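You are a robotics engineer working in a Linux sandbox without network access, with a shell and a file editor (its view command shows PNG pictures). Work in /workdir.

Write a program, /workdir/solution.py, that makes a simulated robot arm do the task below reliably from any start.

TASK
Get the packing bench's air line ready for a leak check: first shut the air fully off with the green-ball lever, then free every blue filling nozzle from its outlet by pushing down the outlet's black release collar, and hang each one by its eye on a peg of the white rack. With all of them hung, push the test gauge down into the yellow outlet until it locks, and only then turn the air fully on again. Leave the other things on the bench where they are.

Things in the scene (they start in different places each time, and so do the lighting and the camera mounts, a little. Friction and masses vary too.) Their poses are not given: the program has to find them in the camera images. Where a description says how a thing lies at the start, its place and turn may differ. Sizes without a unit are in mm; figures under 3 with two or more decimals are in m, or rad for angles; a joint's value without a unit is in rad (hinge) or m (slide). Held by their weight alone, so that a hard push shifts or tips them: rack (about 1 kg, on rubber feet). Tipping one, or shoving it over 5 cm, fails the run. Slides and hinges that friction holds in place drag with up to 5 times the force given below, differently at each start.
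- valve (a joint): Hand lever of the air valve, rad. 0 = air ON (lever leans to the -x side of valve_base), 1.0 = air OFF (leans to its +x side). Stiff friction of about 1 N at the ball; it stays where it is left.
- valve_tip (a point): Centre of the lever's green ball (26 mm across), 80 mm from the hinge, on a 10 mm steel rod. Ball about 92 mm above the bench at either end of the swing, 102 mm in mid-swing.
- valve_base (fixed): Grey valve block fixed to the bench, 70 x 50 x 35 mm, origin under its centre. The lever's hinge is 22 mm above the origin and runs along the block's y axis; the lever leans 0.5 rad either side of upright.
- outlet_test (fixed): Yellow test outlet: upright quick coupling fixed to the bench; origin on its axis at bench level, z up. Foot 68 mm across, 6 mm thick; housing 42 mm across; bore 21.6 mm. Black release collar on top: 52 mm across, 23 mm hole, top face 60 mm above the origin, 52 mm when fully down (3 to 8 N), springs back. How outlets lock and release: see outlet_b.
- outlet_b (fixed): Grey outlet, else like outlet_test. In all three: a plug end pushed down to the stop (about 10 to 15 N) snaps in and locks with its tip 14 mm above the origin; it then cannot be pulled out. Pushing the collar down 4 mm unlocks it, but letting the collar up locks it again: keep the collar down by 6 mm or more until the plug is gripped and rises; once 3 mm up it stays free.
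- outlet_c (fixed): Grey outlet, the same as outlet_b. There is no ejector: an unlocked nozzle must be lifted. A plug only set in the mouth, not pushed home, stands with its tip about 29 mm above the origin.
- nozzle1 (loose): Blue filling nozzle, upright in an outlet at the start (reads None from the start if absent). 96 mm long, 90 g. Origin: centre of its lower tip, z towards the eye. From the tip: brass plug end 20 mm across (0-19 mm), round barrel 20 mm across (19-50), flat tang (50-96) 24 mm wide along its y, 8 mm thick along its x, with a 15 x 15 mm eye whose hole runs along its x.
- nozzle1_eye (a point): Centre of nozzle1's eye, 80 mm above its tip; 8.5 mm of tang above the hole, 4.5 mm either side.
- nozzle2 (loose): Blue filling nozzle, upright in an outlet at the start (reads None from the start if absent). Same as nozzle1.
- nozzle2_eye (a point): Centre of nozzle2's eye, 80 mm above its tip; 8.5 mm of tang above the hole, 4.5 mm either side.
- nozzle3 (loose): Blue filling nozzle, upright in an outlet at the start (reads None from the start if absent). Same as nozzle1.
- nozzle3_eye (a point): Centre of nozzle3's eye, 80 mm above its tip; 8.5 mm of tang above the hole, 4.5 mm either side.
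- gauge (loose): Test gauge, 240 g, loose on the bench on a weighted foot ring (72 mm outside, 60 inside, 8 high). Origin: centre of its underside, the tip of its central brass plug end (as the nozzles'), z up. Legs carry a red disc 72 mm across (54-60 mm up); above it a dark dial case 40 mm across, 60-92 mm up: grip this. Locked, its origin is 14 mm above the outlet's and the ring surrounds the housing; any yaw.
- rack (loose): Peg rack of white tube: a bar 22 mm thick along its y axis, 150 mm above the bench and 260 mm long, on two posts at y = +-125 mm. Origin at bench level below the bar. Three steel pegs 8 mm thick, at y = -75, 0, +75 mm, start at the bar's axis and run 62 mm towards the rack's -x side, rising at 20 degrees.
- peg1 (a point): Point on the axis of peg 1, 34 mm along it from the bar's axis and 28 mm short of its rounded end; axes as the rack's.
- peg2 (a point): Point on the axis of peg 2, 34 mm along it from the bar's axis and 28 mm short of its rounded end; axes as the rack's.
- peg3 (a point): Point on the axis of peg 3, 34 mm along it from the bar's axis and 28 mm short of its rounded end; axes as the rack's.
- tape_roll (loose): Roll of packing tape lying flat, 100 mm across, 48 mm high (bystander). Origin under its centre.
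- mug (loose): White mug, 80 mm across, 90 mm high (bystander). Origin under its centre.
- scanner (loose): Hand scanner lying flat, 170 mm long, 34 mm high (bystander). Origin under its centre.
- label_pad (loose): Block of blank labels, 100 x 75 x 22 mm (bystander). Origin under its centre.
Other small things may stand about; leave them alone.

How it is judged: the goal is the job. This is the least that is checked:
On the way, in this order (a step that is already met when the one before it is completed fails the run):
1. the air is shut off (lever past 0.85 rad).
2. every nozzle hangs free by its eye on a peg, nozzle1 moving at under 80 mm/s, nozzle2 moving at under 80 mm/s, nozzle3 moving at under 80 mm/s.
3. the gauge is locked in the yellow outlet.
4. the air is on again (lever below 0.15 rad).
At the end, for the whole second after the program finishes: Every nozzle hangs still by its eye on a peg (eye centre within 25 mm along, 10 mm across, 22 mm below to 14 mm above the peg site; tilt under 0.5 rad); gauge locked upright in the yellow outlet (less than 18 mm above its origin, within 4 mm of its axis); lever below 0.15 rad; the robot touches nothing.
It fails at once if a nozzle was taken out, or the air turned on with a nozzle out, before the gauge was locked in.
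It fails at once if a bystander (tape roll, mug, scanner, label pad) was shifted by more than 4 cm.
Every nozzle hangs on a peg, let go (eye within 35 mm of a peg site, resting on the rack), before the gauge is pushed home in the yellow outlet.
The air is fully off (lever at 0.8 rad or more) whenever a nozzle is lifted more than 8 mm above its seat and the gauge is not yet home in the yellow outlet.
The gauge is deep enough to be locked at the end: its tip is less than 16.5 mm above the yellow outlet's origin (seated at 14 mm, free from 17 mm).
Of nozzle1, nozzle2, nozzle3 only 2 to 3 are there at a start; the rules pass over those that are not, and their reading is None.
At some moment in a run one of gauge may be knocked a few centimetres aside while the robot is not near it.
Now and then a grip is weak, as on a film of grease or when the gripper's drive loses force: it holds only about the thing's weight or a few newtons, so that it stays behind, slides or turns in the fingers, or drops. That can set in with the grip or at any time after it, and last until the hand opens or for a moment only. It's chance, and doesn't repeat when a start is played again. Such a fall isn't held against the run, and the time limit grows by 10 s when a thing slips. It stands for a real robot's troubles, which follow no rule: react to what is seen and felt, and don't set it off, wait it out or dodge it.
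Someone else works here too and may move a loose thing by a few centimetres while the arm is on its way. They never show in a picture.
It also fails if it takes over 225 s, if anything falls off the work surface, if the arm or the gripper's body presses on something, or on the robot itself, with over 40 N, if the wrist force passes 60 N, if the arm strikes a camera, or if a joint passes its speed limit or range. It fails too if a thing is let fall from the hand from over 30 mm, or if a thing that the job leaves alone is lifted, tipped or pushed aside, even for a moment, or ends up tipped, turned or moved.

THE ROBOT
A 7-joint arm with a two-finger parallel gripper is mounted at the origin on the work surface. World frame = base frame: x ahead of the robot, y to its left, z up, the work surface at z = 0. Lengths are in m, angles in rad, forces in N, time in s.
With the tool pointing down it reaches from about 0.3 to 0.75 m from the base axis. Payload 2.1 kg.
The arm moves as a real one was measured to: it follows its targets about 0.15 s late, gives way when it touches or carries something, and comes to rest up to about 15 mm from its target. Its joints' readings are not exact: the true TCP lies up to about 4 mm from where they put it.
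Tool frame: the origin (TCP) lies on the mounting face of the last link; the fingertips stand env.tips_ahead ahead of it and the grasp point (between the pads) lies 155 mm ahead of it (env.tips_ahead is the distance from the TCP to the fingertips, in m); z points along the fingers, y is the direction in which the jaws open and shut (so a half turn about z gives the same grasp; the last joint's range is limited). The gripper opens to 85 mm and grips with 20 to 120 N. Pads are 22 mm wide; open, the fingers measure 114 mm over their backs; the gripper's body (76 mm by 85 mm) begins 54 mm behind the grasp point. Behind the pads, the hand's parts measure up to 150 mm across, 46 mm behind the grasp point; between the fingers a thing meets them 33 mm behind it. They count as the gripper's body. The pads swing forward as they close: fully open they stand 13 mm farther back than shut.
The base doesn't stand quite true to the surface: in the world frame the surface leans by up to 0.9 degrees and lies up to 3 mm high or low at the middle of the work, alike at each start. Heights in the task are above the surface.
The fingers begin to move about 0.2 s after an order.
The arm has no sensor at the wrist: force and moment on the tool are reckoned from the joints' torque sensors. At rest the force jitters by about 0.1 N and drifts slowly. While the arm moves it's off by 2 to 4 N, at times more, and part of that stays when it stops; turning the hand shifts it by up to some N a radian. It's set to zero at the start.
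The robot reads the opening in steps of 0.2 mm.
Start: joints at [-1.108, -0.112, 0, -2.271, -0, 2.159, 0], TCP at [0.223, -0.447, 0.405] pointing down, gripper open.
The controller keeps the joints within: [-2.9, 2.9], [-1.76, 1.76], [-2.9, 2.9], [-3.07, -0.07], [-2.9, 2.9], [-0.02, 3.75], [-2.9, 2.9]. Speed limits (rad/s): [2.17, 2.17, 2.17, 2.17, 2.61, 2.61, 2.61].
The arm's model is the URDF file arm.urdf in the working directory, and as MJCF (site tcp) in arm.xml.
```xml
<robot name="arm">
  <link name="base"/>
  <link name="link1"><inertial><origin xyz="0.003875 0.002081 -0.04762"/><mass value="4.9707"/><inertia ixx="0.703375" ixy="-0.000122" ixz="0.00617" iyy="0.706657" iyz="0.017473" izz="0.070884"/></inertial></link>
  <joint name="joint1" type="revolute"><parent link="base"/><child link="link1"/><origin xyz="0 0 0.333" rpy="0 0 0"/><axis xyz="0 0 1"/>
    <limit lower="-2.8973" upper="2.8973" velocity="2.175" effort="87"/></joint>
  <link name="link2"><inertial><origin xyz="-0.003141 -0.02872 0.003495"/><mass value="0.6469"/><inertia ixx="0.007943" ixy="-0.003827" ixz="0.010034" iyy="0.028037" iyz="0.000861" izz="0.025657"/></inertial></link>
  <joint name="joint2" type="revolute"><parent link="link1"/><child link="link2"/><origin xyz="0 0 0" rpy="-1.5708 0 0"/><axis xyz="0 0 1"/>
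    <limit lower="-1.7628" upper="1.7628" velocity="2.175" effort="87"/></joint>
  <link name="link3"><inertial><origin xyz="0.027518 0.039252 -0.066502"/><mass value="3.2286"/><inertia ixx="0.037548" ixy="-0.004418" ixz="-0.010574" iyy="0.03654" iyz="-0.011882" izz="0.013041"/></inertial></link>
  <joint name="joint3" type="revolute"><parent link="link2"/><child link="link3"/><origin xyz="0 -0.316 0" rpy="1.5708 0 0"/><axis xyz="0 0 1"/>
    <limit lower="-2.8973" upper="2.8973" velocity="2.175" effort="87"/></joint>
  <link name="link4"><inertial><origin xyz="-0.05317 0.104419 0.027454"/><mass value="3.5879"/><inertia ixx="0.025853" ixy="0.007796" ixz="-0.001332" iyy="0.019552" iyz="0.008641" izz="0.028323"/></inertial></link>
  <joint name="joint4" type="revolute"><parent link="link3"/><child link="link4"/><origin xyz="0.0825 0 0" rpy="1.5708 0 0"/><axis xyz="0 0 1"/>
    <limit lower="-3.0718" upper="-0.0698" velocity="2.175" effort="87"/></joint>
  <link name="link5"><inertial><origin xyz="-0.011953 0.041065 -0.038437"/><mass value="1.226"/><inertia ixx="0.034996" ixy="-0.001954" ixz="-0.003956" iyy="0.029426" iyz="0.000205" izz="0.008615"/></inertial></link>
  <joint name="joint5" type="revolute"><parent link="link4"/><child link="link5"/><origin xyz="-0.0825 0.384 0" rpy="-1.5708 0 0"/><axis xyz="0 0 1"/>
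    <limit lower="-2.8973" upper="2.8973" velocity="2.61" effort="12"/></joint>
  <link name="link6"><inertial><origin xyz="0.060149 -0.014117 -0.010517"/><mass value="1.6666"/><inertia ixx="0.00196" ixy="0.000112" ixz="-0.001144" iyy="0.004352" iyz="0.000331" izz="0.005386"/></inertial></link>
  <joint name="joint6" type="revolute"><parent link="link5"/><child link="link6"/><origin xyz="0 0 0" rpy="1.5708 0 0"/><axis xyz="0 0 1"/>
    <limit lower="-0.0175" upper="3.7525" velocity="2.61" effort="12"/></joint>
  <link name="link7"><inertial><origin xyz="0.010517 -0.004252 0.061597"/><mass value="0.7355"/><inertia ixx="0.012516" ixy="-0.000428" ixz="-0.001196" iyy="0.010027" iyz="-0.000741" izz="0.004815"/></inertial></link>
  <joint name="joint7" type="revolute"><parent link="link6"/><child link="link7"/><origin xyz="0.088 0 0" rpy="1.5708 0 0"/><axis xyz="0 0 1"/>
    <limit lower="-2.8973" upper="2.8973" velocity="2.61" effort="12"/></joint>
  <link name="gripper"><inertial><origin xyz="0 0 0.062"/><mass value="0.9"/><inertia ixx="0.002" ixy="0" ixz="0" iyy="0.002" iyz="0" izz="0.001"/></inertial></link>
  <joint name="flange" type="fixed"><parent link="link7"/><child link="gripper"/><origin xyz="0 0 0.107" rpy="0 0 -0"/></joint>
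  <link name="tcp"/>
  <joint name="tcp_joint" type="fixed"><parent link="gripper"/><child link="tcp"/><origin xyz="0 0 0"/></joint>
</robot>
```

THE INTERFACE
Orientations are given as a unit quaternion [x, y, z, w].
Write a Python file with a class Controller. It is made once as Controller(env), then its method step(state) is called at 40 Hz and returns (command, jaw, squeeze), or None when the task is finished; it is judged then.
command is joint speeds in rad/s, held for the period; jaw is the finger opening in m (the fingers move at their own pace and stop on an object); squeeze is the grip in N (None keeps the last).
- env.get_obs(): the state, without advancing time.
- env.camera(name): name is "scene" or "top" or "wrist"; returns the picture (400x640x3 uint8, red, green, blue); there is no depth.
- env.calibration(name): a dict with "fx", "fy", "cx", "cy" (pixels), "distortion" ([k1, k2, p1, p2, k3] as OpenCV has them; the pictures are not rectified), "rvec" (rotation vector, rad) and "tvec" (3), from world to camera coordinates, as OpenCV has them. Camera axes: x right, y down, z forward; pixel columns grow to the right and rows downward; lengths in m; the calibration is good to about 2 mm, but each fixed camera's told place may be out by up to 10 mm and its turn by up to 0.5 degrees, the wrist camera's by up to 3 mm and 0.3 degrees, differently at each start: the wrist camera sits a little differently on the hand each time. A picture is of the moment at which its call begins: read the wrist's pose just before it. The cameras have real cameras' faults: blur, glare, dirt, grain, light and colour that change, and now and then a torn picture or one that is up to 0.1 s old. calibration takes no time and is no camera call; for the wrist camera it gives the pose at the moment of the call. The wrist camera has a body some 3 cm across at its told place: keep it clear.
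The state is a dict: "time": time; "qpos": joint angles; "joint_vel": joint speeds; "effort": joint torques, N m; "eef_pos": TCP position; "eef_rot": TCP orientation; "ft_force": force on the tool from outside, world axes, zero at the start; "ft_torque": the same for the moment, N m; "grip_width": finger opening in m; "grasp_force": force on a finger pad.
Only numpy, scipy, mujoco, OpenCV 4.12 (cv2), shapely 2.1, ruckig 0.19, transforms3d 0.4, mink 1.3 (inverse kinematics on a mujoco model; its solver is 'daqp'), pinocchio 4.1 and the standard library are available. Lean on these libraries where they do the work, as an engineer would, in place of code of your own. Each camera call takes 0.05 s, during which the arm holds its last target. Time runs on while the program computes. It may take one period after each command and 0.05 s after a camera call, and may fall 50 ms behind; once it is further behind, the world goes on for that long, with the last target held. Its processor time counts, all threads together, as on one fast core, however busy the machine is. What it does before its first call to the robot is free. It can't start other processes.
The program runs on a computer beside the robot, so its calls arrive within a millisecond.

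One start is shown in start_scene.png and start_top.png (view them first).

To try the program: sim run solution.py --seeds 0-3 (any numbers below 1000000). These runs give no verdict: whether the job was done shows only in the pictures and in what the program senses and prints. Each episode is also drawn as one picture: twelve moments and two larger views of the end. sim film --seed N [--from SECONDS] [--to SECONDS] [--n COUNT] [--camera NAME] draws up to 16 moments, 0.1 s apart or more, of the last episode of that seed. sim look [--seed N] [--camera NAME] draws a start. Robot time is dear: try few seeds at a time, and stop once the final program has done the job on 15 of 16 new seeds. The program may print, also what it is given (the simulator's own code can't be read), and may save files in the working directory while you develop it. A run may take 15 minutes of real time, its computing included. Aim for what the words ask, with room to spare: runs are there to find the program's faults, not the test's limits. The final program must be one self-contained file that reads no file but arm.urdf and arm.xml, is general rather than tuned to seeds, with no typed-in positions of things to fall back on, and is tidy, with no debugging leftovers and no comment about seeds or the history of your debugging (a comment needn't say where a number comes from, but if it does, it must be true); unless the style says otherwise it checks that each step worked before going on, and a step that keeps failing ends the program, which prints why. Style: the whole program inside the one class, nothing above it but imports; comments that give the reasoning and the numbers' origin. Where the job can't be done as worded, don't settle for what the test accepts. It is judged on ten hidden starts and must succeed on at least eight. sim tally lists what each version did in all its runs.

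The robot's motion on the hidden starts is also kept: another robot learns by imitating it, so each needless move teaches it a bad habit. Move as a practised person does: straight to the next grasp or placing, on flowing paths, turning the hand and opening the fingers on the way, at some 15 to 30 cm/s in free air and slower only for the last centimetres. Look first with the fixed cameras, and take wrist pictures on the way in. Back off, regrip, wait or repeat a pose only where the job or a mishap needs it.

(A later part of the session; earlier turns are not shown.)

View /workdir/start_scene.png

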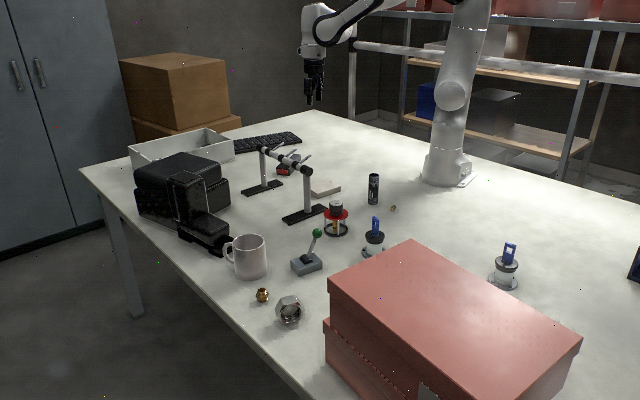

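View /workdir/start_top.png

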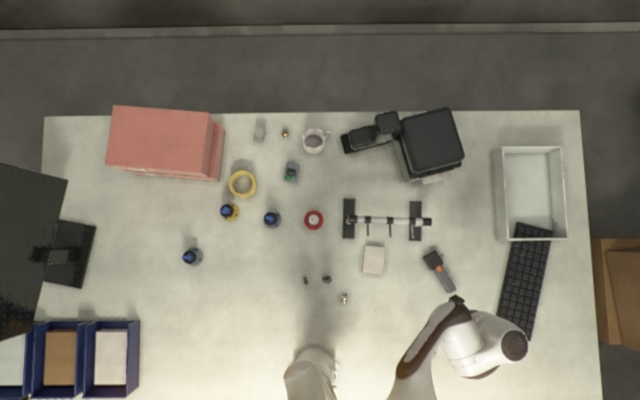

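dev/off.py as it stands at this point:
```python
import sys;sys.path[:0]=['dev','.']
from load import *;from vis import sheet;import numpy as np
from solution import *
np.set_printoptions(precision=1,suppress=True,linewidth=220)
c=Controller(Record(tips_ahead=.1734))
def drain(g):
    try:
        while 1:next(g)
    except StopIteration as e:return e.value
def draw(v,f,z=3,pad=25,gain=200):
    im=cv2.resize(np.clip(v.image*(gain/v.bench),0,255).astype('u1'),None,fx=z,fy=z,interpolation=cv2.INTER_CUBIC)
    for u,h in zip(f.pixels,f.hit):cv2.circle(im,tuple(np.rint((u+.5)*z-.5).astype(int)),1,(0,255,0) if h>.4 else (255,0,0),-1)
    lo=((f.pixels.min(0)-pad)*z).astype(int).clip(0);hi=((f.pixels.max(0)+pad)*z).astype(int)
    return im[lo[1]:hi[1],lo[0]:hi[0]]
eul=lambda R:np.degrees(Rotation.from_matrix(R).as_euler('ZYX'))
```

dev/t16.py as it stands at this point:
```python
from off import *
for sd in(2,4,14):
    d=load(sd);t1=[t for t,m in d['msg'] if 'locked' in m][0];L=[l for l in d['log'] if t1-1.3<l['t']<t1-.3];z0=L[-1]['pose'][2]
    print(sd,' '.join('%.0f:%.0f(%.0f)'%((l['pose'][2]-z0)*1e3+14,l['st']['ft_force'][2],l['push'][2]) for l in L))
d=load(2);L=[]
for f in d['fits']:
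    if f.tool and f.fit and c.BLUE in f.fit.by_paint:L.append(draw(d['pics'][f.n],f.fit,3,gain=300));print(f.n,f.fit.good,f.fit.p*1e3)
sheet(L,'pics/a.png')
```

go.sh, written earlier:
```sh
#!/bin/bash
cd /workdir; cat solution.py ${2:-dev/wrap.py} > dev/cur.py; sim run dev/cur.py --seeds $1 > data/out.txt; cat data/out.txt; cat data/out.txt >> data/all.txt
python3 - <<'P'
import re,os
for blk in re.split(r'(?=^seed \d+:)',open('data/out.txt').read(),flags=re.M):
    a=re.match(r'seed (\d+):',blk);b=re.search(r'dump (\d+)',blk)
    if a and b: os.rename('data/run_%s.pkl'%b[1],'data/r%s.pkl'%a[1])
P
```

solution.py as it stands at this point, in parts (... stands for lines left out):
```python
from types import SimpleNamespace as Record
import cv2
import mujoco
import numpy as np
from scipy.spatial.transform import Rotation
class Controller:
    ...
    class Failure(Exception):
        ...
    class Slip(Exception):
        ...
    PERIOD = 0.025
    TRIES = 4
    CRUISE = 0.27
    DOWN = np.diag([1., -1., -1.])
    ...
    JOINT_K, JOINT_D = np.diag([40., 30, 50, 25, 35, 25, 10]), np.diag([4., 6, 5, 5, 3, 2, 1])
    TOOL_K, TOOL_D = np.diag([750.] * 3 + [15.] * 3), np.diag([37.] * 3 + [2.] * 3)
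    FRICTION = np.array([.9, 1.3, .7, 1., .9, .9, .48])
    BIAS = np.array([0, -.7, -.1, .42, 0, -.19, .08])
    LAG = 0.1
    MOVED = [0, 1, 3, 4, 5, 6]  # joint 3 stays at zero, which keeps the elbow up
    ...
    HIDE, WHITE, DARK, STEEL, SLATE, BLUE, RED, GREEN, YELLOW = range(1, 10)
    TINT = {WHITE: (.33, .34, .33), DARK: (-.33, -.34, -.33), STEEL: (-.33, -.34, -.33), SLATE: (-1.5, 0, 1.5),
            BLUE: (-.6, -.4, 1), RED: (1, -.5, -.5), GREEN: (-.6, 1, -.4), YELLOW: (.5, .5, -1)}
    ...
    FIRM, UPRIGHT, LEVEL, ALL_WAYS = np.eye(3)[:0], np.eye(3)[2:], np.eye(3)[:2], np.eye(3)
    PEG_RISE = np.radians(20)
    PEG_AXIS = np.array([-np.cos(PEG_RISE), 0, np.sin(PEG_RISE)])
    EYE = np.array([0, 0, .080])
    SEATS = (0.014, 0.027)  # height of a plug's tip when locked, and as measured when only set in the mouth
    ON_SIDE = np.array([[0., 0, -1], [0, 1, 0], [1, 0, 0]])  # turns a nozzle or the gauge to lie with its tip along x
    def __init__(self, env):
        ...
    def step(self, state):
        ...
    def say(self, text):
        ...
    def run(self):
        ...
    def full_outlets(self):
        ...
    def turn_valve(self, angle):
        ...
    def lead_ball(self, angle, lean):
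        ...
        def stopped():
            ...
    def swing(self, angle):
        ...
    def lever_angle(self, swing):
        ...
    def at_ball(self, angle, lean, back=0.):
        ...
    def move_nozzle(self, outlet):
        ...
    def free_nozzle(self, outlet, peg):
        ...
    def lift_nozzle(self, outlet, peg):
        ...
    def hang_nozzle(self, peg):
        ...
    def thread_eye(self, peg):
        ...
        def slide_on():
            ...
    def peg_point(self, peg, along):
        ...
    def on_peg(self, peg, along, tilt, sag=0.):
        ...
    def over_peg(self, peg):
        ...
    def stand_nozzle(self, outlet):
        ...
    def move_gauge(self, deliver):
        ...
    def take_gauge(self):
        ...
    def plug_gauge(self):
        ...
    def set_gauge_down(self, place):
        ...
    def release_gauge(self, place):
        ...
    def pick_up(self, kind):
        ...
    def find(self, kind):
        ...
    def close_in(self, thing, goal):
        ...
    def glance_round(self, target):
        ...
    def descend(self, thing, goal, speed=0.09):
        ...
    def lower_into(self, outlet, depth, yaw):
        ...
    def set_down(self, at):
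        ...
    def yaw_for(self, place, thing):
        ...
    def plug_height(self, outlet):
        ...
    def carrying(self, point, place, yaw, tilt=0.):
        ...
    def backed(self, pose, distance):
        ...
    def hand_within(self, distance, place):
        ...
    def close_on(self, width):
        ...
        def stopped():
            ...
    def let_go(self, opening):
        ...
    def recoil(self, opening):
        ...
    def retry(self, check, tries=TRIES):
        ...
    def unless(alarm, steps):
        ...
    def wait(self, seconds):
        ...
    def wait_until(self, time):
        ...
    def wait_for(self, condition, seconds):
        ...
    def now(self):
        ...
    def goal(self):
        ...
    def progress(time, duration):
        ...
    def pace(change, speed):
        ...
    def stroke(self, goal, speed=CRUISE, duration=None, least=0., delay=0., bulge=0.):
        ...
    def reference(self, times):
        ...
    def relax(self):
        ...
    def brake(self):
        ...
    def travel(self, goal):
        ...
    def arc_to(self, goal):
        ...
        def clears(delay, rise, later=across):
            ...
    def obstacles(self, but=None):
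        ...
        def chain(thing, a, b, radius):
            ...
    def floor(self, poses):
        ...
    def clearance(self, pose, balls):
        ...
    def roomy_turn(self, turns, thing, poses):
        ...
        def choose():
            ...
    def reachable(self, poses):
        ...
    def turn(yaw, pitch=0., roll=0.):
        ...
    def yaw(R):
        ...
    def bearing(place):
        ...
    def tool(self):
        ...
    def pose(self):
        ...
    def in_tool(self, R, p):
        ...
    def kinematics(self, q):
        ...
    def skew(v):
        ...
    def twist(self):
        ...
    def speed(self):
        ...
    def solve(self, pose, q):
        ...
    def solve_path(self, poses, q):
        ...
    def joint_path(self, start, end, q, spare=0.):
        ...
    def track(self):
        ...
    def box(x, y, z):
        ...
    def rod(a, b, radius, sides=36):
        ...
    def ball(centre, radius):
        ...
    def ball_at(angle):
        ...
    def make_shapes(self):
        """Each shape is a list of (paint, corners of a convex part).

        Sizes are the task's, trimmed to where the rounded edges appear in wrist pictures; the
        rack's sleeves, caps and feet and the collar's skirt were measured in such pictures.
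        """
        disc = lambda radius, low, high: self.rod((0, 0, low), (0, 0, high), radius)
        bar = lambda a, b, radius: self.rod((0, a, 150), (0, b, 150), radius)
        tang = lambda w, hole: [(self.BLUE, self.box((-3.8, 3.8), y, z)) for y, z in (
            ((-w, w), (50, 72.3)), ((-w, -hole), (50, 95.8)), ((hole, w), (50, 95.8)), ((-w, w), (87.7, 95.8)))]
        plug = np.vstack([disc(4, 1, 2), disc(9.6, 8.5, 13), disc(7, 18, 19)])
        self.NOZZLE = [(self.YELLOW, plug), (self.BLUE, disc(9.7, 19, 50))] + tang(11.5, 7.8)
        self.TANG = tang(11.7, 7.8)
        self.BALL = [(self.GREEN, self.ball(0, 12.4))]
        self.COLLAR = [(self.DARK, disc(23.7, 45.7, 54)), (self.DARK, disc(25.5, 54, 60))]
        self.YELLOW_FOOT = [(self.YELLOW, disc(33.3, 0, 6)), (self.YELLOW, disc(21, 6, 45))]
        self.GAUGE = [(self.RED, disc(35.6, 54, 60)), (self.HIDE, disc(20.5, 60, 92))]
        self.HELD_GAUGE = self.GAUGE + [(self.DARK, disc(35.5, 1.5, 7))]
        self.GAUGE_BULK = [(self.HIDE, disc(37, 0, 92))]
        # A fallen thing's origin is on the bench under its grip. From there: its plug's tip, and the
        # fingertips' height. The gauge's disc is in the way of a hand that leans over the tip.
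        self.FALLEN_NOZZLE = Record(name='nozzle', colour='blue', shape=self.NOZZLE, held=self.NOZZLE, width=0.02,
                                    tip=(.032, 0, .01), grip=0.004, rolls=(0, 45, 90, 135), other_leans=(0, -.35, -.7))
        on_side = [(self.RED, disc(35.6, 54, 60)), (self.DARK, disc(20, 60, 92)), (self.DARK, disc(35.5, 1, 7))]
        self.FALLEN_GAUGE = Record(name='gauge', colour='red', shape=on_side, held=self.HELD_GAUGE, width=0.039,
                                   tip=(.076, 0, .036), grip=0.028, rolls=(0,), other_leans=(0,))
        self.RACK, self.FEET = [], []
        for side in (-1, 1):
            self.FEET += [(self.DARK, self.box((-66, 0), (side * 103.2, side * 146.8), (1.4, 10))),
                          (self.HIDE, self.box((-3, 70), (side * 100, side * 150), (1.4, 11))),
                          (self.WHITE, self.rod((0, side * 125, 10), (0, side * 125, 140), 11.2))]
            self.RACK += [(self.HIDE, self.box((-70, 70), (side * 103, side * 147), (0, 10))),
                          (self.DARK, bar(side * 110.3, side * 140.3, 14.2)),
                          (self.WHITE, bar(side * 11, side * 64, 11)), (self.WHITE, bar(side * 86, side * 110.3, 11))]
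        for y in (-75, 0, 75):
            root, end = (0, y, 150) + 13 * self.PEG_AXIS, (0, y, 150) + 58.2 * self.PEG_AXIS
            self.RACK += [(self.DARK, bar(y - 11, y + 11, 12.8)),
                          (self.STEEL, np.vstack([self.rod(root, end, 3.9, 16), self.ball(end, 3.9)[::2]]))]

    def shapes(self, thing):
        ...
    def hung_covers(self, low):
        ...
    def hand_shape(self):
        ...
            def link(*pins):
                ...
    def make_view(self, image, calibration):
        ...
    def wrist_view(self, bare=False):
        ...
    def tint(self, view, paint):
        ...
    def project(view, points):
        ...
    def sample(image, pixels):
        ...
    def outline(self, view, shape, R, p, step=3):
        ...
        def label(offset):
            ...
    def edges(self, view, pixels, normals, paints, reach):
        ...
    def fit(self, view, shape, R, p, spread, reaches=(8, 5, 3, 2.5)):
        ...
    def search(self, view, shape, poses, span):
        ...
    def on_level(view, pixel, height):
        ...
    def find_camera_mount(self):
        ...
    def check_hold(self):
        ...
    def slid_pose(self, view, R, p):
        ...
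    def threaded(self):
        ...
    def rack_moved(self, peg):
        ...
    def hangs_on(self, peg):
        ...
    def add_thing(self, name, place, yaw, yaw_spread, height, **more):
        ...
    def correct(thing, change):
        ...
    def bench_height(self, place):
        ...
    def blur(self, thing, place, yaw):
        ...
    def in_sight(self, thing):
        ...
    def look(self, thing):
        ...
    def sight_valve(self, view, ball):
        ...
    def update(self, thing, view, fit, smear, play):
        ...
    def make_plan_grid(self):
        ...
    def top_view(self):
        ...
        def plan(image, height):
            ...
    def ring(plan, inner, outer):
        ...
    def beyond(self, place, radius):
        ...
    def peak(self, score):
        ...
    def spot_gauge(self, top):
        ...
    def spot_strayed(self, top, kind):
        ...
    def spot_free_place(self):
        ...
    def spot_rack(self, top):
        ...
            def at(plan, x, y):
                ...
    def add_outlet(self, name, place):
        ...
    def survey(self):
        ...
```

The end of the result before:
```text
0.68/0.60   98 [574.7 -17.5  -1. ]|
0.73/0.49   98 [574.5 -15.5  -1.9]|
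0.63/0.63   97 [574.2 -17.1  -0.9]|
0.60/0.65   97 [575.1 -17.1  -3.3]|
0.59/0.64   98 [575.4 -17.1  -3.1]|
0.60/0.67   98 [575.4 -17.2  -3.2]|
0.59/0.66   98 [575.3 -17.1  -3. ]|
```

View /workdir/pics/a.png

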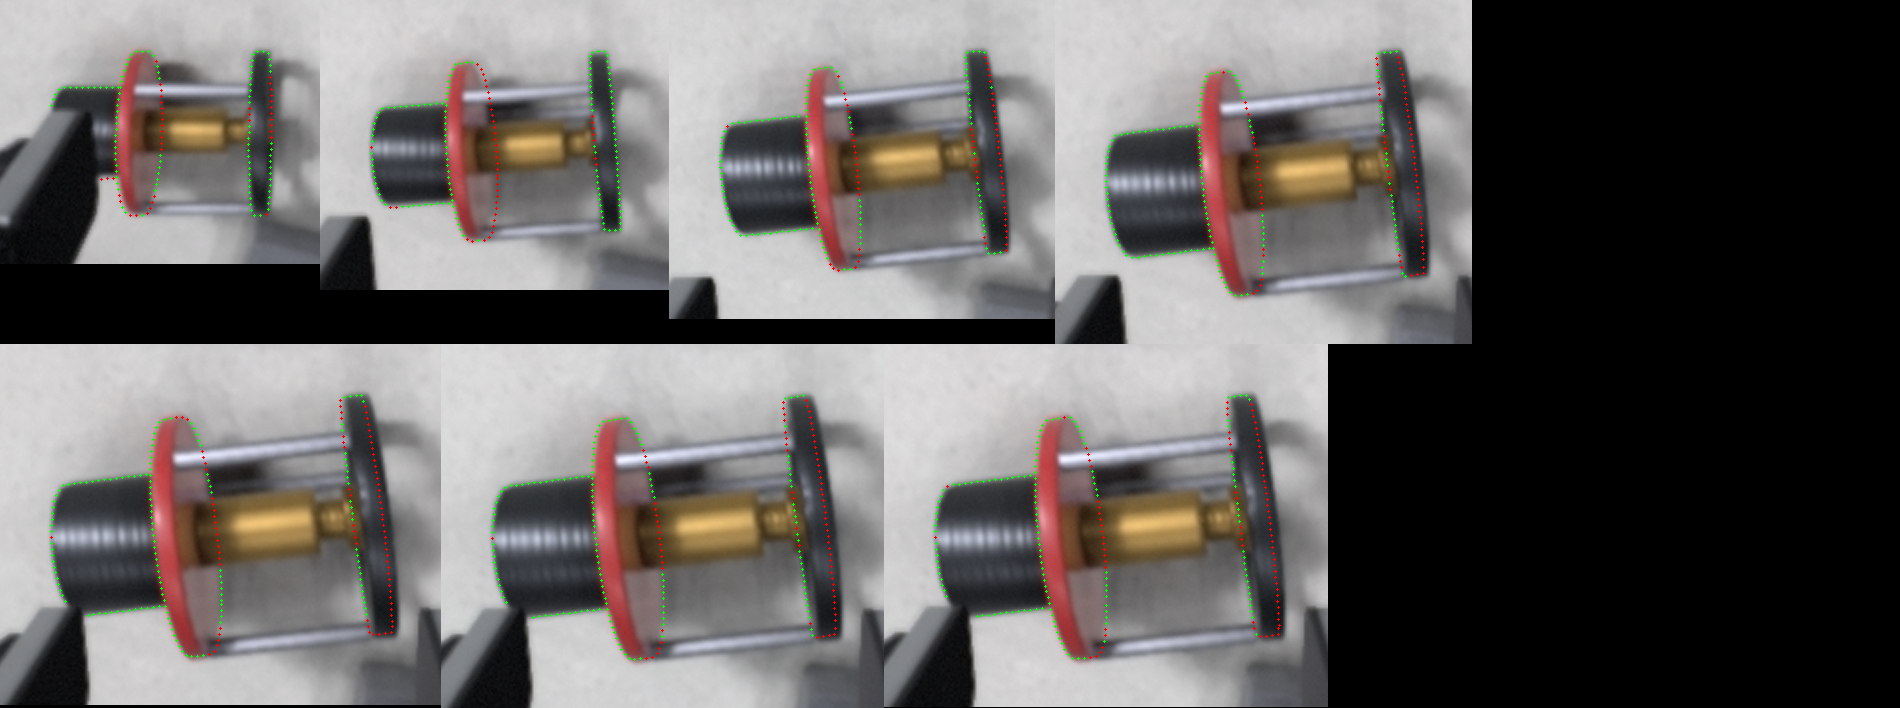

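```bash
cd /workdir && sed -i 's/(self.DARK, disc(35.5, 1, 7))\]/(self.DARK, disc(35.8, 0, 8))]/' solution.py && (cat dev/wrap.py dev/drop2.py; echo "TN,TG=999,.6") > dev/wrapdrop.py; dev/go.sh 8,10 dev/wrapdrop.py; sim tally | tail -5
```

```text
seed 8: ran (81.2 s, 1.27 s of it while the program computed)
  peaks (forces smoothed over 0.04 s; joint_speed as a share of its limit): {'wrist_N': 21.77, 'joint_speed': 0.59}; upsets: ['rack was moved 16 mm at 14.6 s', 'gauge knocked at 21.9 s']
  printed:
      0.1 s  3 nozzles seen
      4.5 s     grip 24.2 mm 28 N, z over outlet 84.4
      6.4 s  air off, lever at 1.00 rad
      9.7 s     grip 24.8 mm 21 N, z over outlet 52.4
     10.7 s     hold [-0.4, 1.1, 133.1] pitch -0.00 shift 1.4 good 0.59
     14.3 s     hold [-0.2, 1.1, 133.2] pitch -0.00 shift 0.2 good 0.55
     15.1 s  the rack has been moved
     15.1 s  the eye is not on the peg: backing off
     17.4 s     hold [0.0, 1.1, 133.3] pitch 0.00 shift 0.3 good 0.57
     20.1 s  nozzle hung
     24.9 s     grip 23.5 mm 32 N, z over outlet 52.1
     25.9 s     hold [-1.7, 0.4, 131.1] pitch -0.01 shift 0.5 good 0.33
     29.3 s     hold [-1.7, 0.2, 131.5] pitch -0.01 shift 0.4 good 0.48
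     32.0 s  nozzle hung
     37.0 s     grip 24.8 mm 22 N, z over outlet 53.2
     38.0 s     hold [0.3, 0.7, 133.5] pitch 0.01 shift 1.9 good 0.43
     41.5 s     hold [-0.5, 0.2, 135.9] pitch -0.00 shift 2.6 good 0.55
     44.2 s  nozzle hung
     47.2 s     grip 38.4 mm 62 N, z over outlet 72.3
     47.8 s     hold [0.9, 0.7, 239.7] pitch -0.00 shift 1.6 good 0.94
     48.9 s  the gauge slipped
     58.0 s     grip 40.5 mm 54 N, z over outlet 27.9
     59.3 s     hold [67.1, -0.1, 210.4] pitch -0.97 shift inf good 0.00
     59.6 s     hold [67.1, -0.1, 210.4] pitch -0.97 shift inf good 0.00
     59.6 s  the gauge slides in the fingers: setting it down
     62.7 s     hold [67.1, -0.1, 210.4] pitch -0.97 shift inf good 0.00
     68.0 s     grip 38.2 mm 62 N, z over outlet 74.3
     68.6 s     hold [0.3, 0.7, 241.1] pitch -0.01 shift 0.8 good 0.96
     70.5 s     hold [0.2, 0.6, 240.5] pitch -0.01 shift 0.6 good 0.90
     73.1 s     hold [-0.3, 0.8, 241.0] pitch 0.00 shift 0.7 good 0.91
     73.1 s  gauge locked at 14 mm
     76.3 s     grip 24.2 mm 29 N, z over outlet 91.1
     78.2 s  air on, lever at 0.00 rad
     78.8 s  done
    dump 31539
seed 10: ran (65.81 s, 1.03 s of it while the program computed)
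  peaks (forces smoothed over 0.04 s; joint_speed as a share of its limit): {'wrist_N': 19.19, 'joint_speed': 0.55}; upsets: ['gauge knocked at 59.5 s']
  printed:
      0.1 s  2 nozzles seen
      4.8 s     grip 24.2 mm 28 N, z over outlet 84.1
      6.7 s  air off, lever at 0.99 rad
     11.4 s     grip 23.9 mm 29 N, z over outlet 50.1
     12.4 s     hold [1.2, 0.7, 132.4] pitch 0.00 shift 1.0 good 0.54
     15.3 s     hold [0.8, 0.6, 132.2] pitch -0.01 shift 0.5 good 0.69
     18.0 s  nozzle hung
     22.5 s     grip 24.6 mm 21 N, z over outlet 52.1
     23.5 s     hold [0.3, 0.8, 133.4] pitch -0.01 shift 1.8 good 0.54
     26.2 s     hold [1.0, 1.0, 133.6] pitch 0.00 shift 0.8 good 0.65
     28.9 s  nozzle hung
     31.6 s     grip 38.2 mm 60 N, z over outlet 71.2
     32.1 s     hold [0.7, 0.4, 241.5] pitch 0.00 shift 0.6 good 0.97
     33.3 s  the gauge slipped
     42.4 s     grip 38.2 mm 61 N, z over outlet 24.7
     43.6 s     hold [67.1, -0.0, 210.3] pitch -0.97 shift inf good 0.00
     44.0 s     hold [67.1, -0.0, 210.3] pitch -0.97 shift inf good 0.00
     44.0 s  the gauge slides in the fingers: setting it down
     47.0 s     hold [67.1, -0.0, 210.3] pitch -0.97 shift inf good 0.00
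     52.4 s     grip 38.4 mm 60 N, z over outlet 69.9
     53.0 s     hold [0.0, 0.1, 240.5] pitch -0.01 shift 0.9 good 0.98
     55.3 s     hold [-0.1, 0.2, 240.5] pitch -0.01 shift 0.1 good 0.97
     57.9 s     hold [-0.5, 0.2, 240.7] pitch 0.00 shift 0.5 good 0.98
     57.9 s  gauge locked at 15 mm
     61.2 s     grip 24.2 mm 29 N, z over outlet 89.6
     63.0 s  air on, lever at 0.00 rad
     63.6 s  done
    dump 31540
seed 8 drawn, picture: /workdir/pics/film_61_8.png
seed 10 drawn, picture: /workdir/pics/film_61_10.png
2 run
version 11, dev/cur.py: 2 runs, on seeds 5-6; peak wrist force 17 N, highest fall 157 mm, largest shift of a thing to be left alone 0 mm
version 12, dev/cur.py: 2 runs, on seeds 5-6; peak wrist force 28 N, highest fall 182 mm, largest shift of a thing to be left alone 0 mm
version 13, dev/cur.py: 2 runs, on seeds 8,10; peak wrist force 19 N, highest fall 170 mm, largest shift of a thing to be left alone 0 mm
version 14, dev/cur.py: 2 runs, on seeds 8,10; peak wrist force 22 N, highest fall 94 mm, largest shift of a thing to be left alone 0 mm
The program as it stands hasn't run.
```

```bash
cd /workdir && cat > dev/t16.py <<'E'
from off import *
d=load(8);L=[]
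for t0 in(9.5,24.7,36.8):
    print([(round(l['t'],2),round(l['st']['grip_width']*1e3,1),round(l['st']['grasp_force'])) for l in d['log'] if t0<l['t']<t0+.7][::2],[(round(l['st']['grip_width']*1e3,1),round(l['st']['grasp_force'])) for l in d['log'] if t0+.7<l['t']<t0+6][::15])
for f in d['fits']:
    if f.tool and f.fit and c.BLUE in f.fit.by_paint and (f.t>36 or f.t<15):L.append(draw(d['pics'][f.n],f.fit,3,gain=300));print(f.n,f.fit.good,(f.fit.p+f.fit.R@c.EYE)*1e3,eul(f.fit.R@c.DOWN))
L+=[v.image for v in d['pics'] if 57<v.time<59.2 or 62.5<v.time<62.65]
sheet(L,'pics/a.png')
E
python3 dev/t16.py
```

View /workdir/pics/a.png

```text
[(9.53, 34.0, 5), (9.57, 34.0, 5), (9.62, 34.0, 5), (9.68, 28.1, 8), (9.78, 23.9, 29), (9.82, 23.9, 30), (9.88, 23.9, 30), (9.93, 23.9, 30), (9.97, 23.9, 30), (10.03, 23.9, 30), (10.07, 23.7, 29), (10.12, 23.7, 30), (10.18, 23.7, 31)] [(23.7, 29), (23.7, 30), (23.7, 30), (23.7, 30), (23.7, 30), (23.7, 30), (23.7, 30), (23.7, 30), (23.7, 30), (23.7, 30), (23.7, 30), (23.7, 30), (23.7, 30)]
[(24.73, 34.0, 5), (24.77, 34.0, 5), (24.82, 31.7, 8), (24.88, 24.6, 8), (24.98, 23.5, 33), (25.02, 23.5, 32), (25.07, 23.5, 32), (25.12, 23.5, 31), (25.18, 23.5, 31), (25.23, 23.5, 30), (25.27, 23.5, 29), (25.32, 23.5, 29), (25.38, 23.5, 30)] [(23.5, 30), (23.5, 30), (23.5, 30), (23.5, 30), (23.5, 30), (23.5, 30), (23.5, 30), (23.5, 30), (23.5, 30), (23.5, 30), (23.5, 30), (23.5, 30), (23.5, 30)]
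[(36.83, 34.0, 5), (36.88, 34.0, 5), (36.92, 34.0, 5), (36.98, 34.0, 5), (37.02, 28.3, 12), (37.12, 23.9, 29), (37.17, 23.9, 30), (37.23, 23.9, 30), (37.27, 23.9, 30), (37.33, 23.9, 30), (37.38, 23.7, 30), (37.42, 23.7, 29), (37.48, 23.7, 29)] [(23.7, 29), (23.7, 29), (23.4, 34), (23.4, 34), (23.4, 34), (23.4, 34), (23.4, 34), (23.4, 34), (23.4, 34), (23.4, 34), (23.4, 34), (23.4, 34), (23.4, 34)]
10 0.42257112847438194 [ -1.1   1.3 131.9] [0.4 0.9 2.6]
11 0.590137719039791 [ -0.4   1.1 133.1] [0.3 0.2 2.8]
18 0.5511375936480774 [ -0.2   1.1 133.2] [ 0.4 -0.   3. ]
50 0.42795623724495235 [ -0.1   1.3 131.7] [ 0.1 -0.4  2.6]
51 0.4291147122060565 [  0.3   0.7 133.5] [-0.3 -0.6  1. ]
56 0.5463846412886643 [ -0.5   0.2 135.9] [-0.6  0.   0.5]
```

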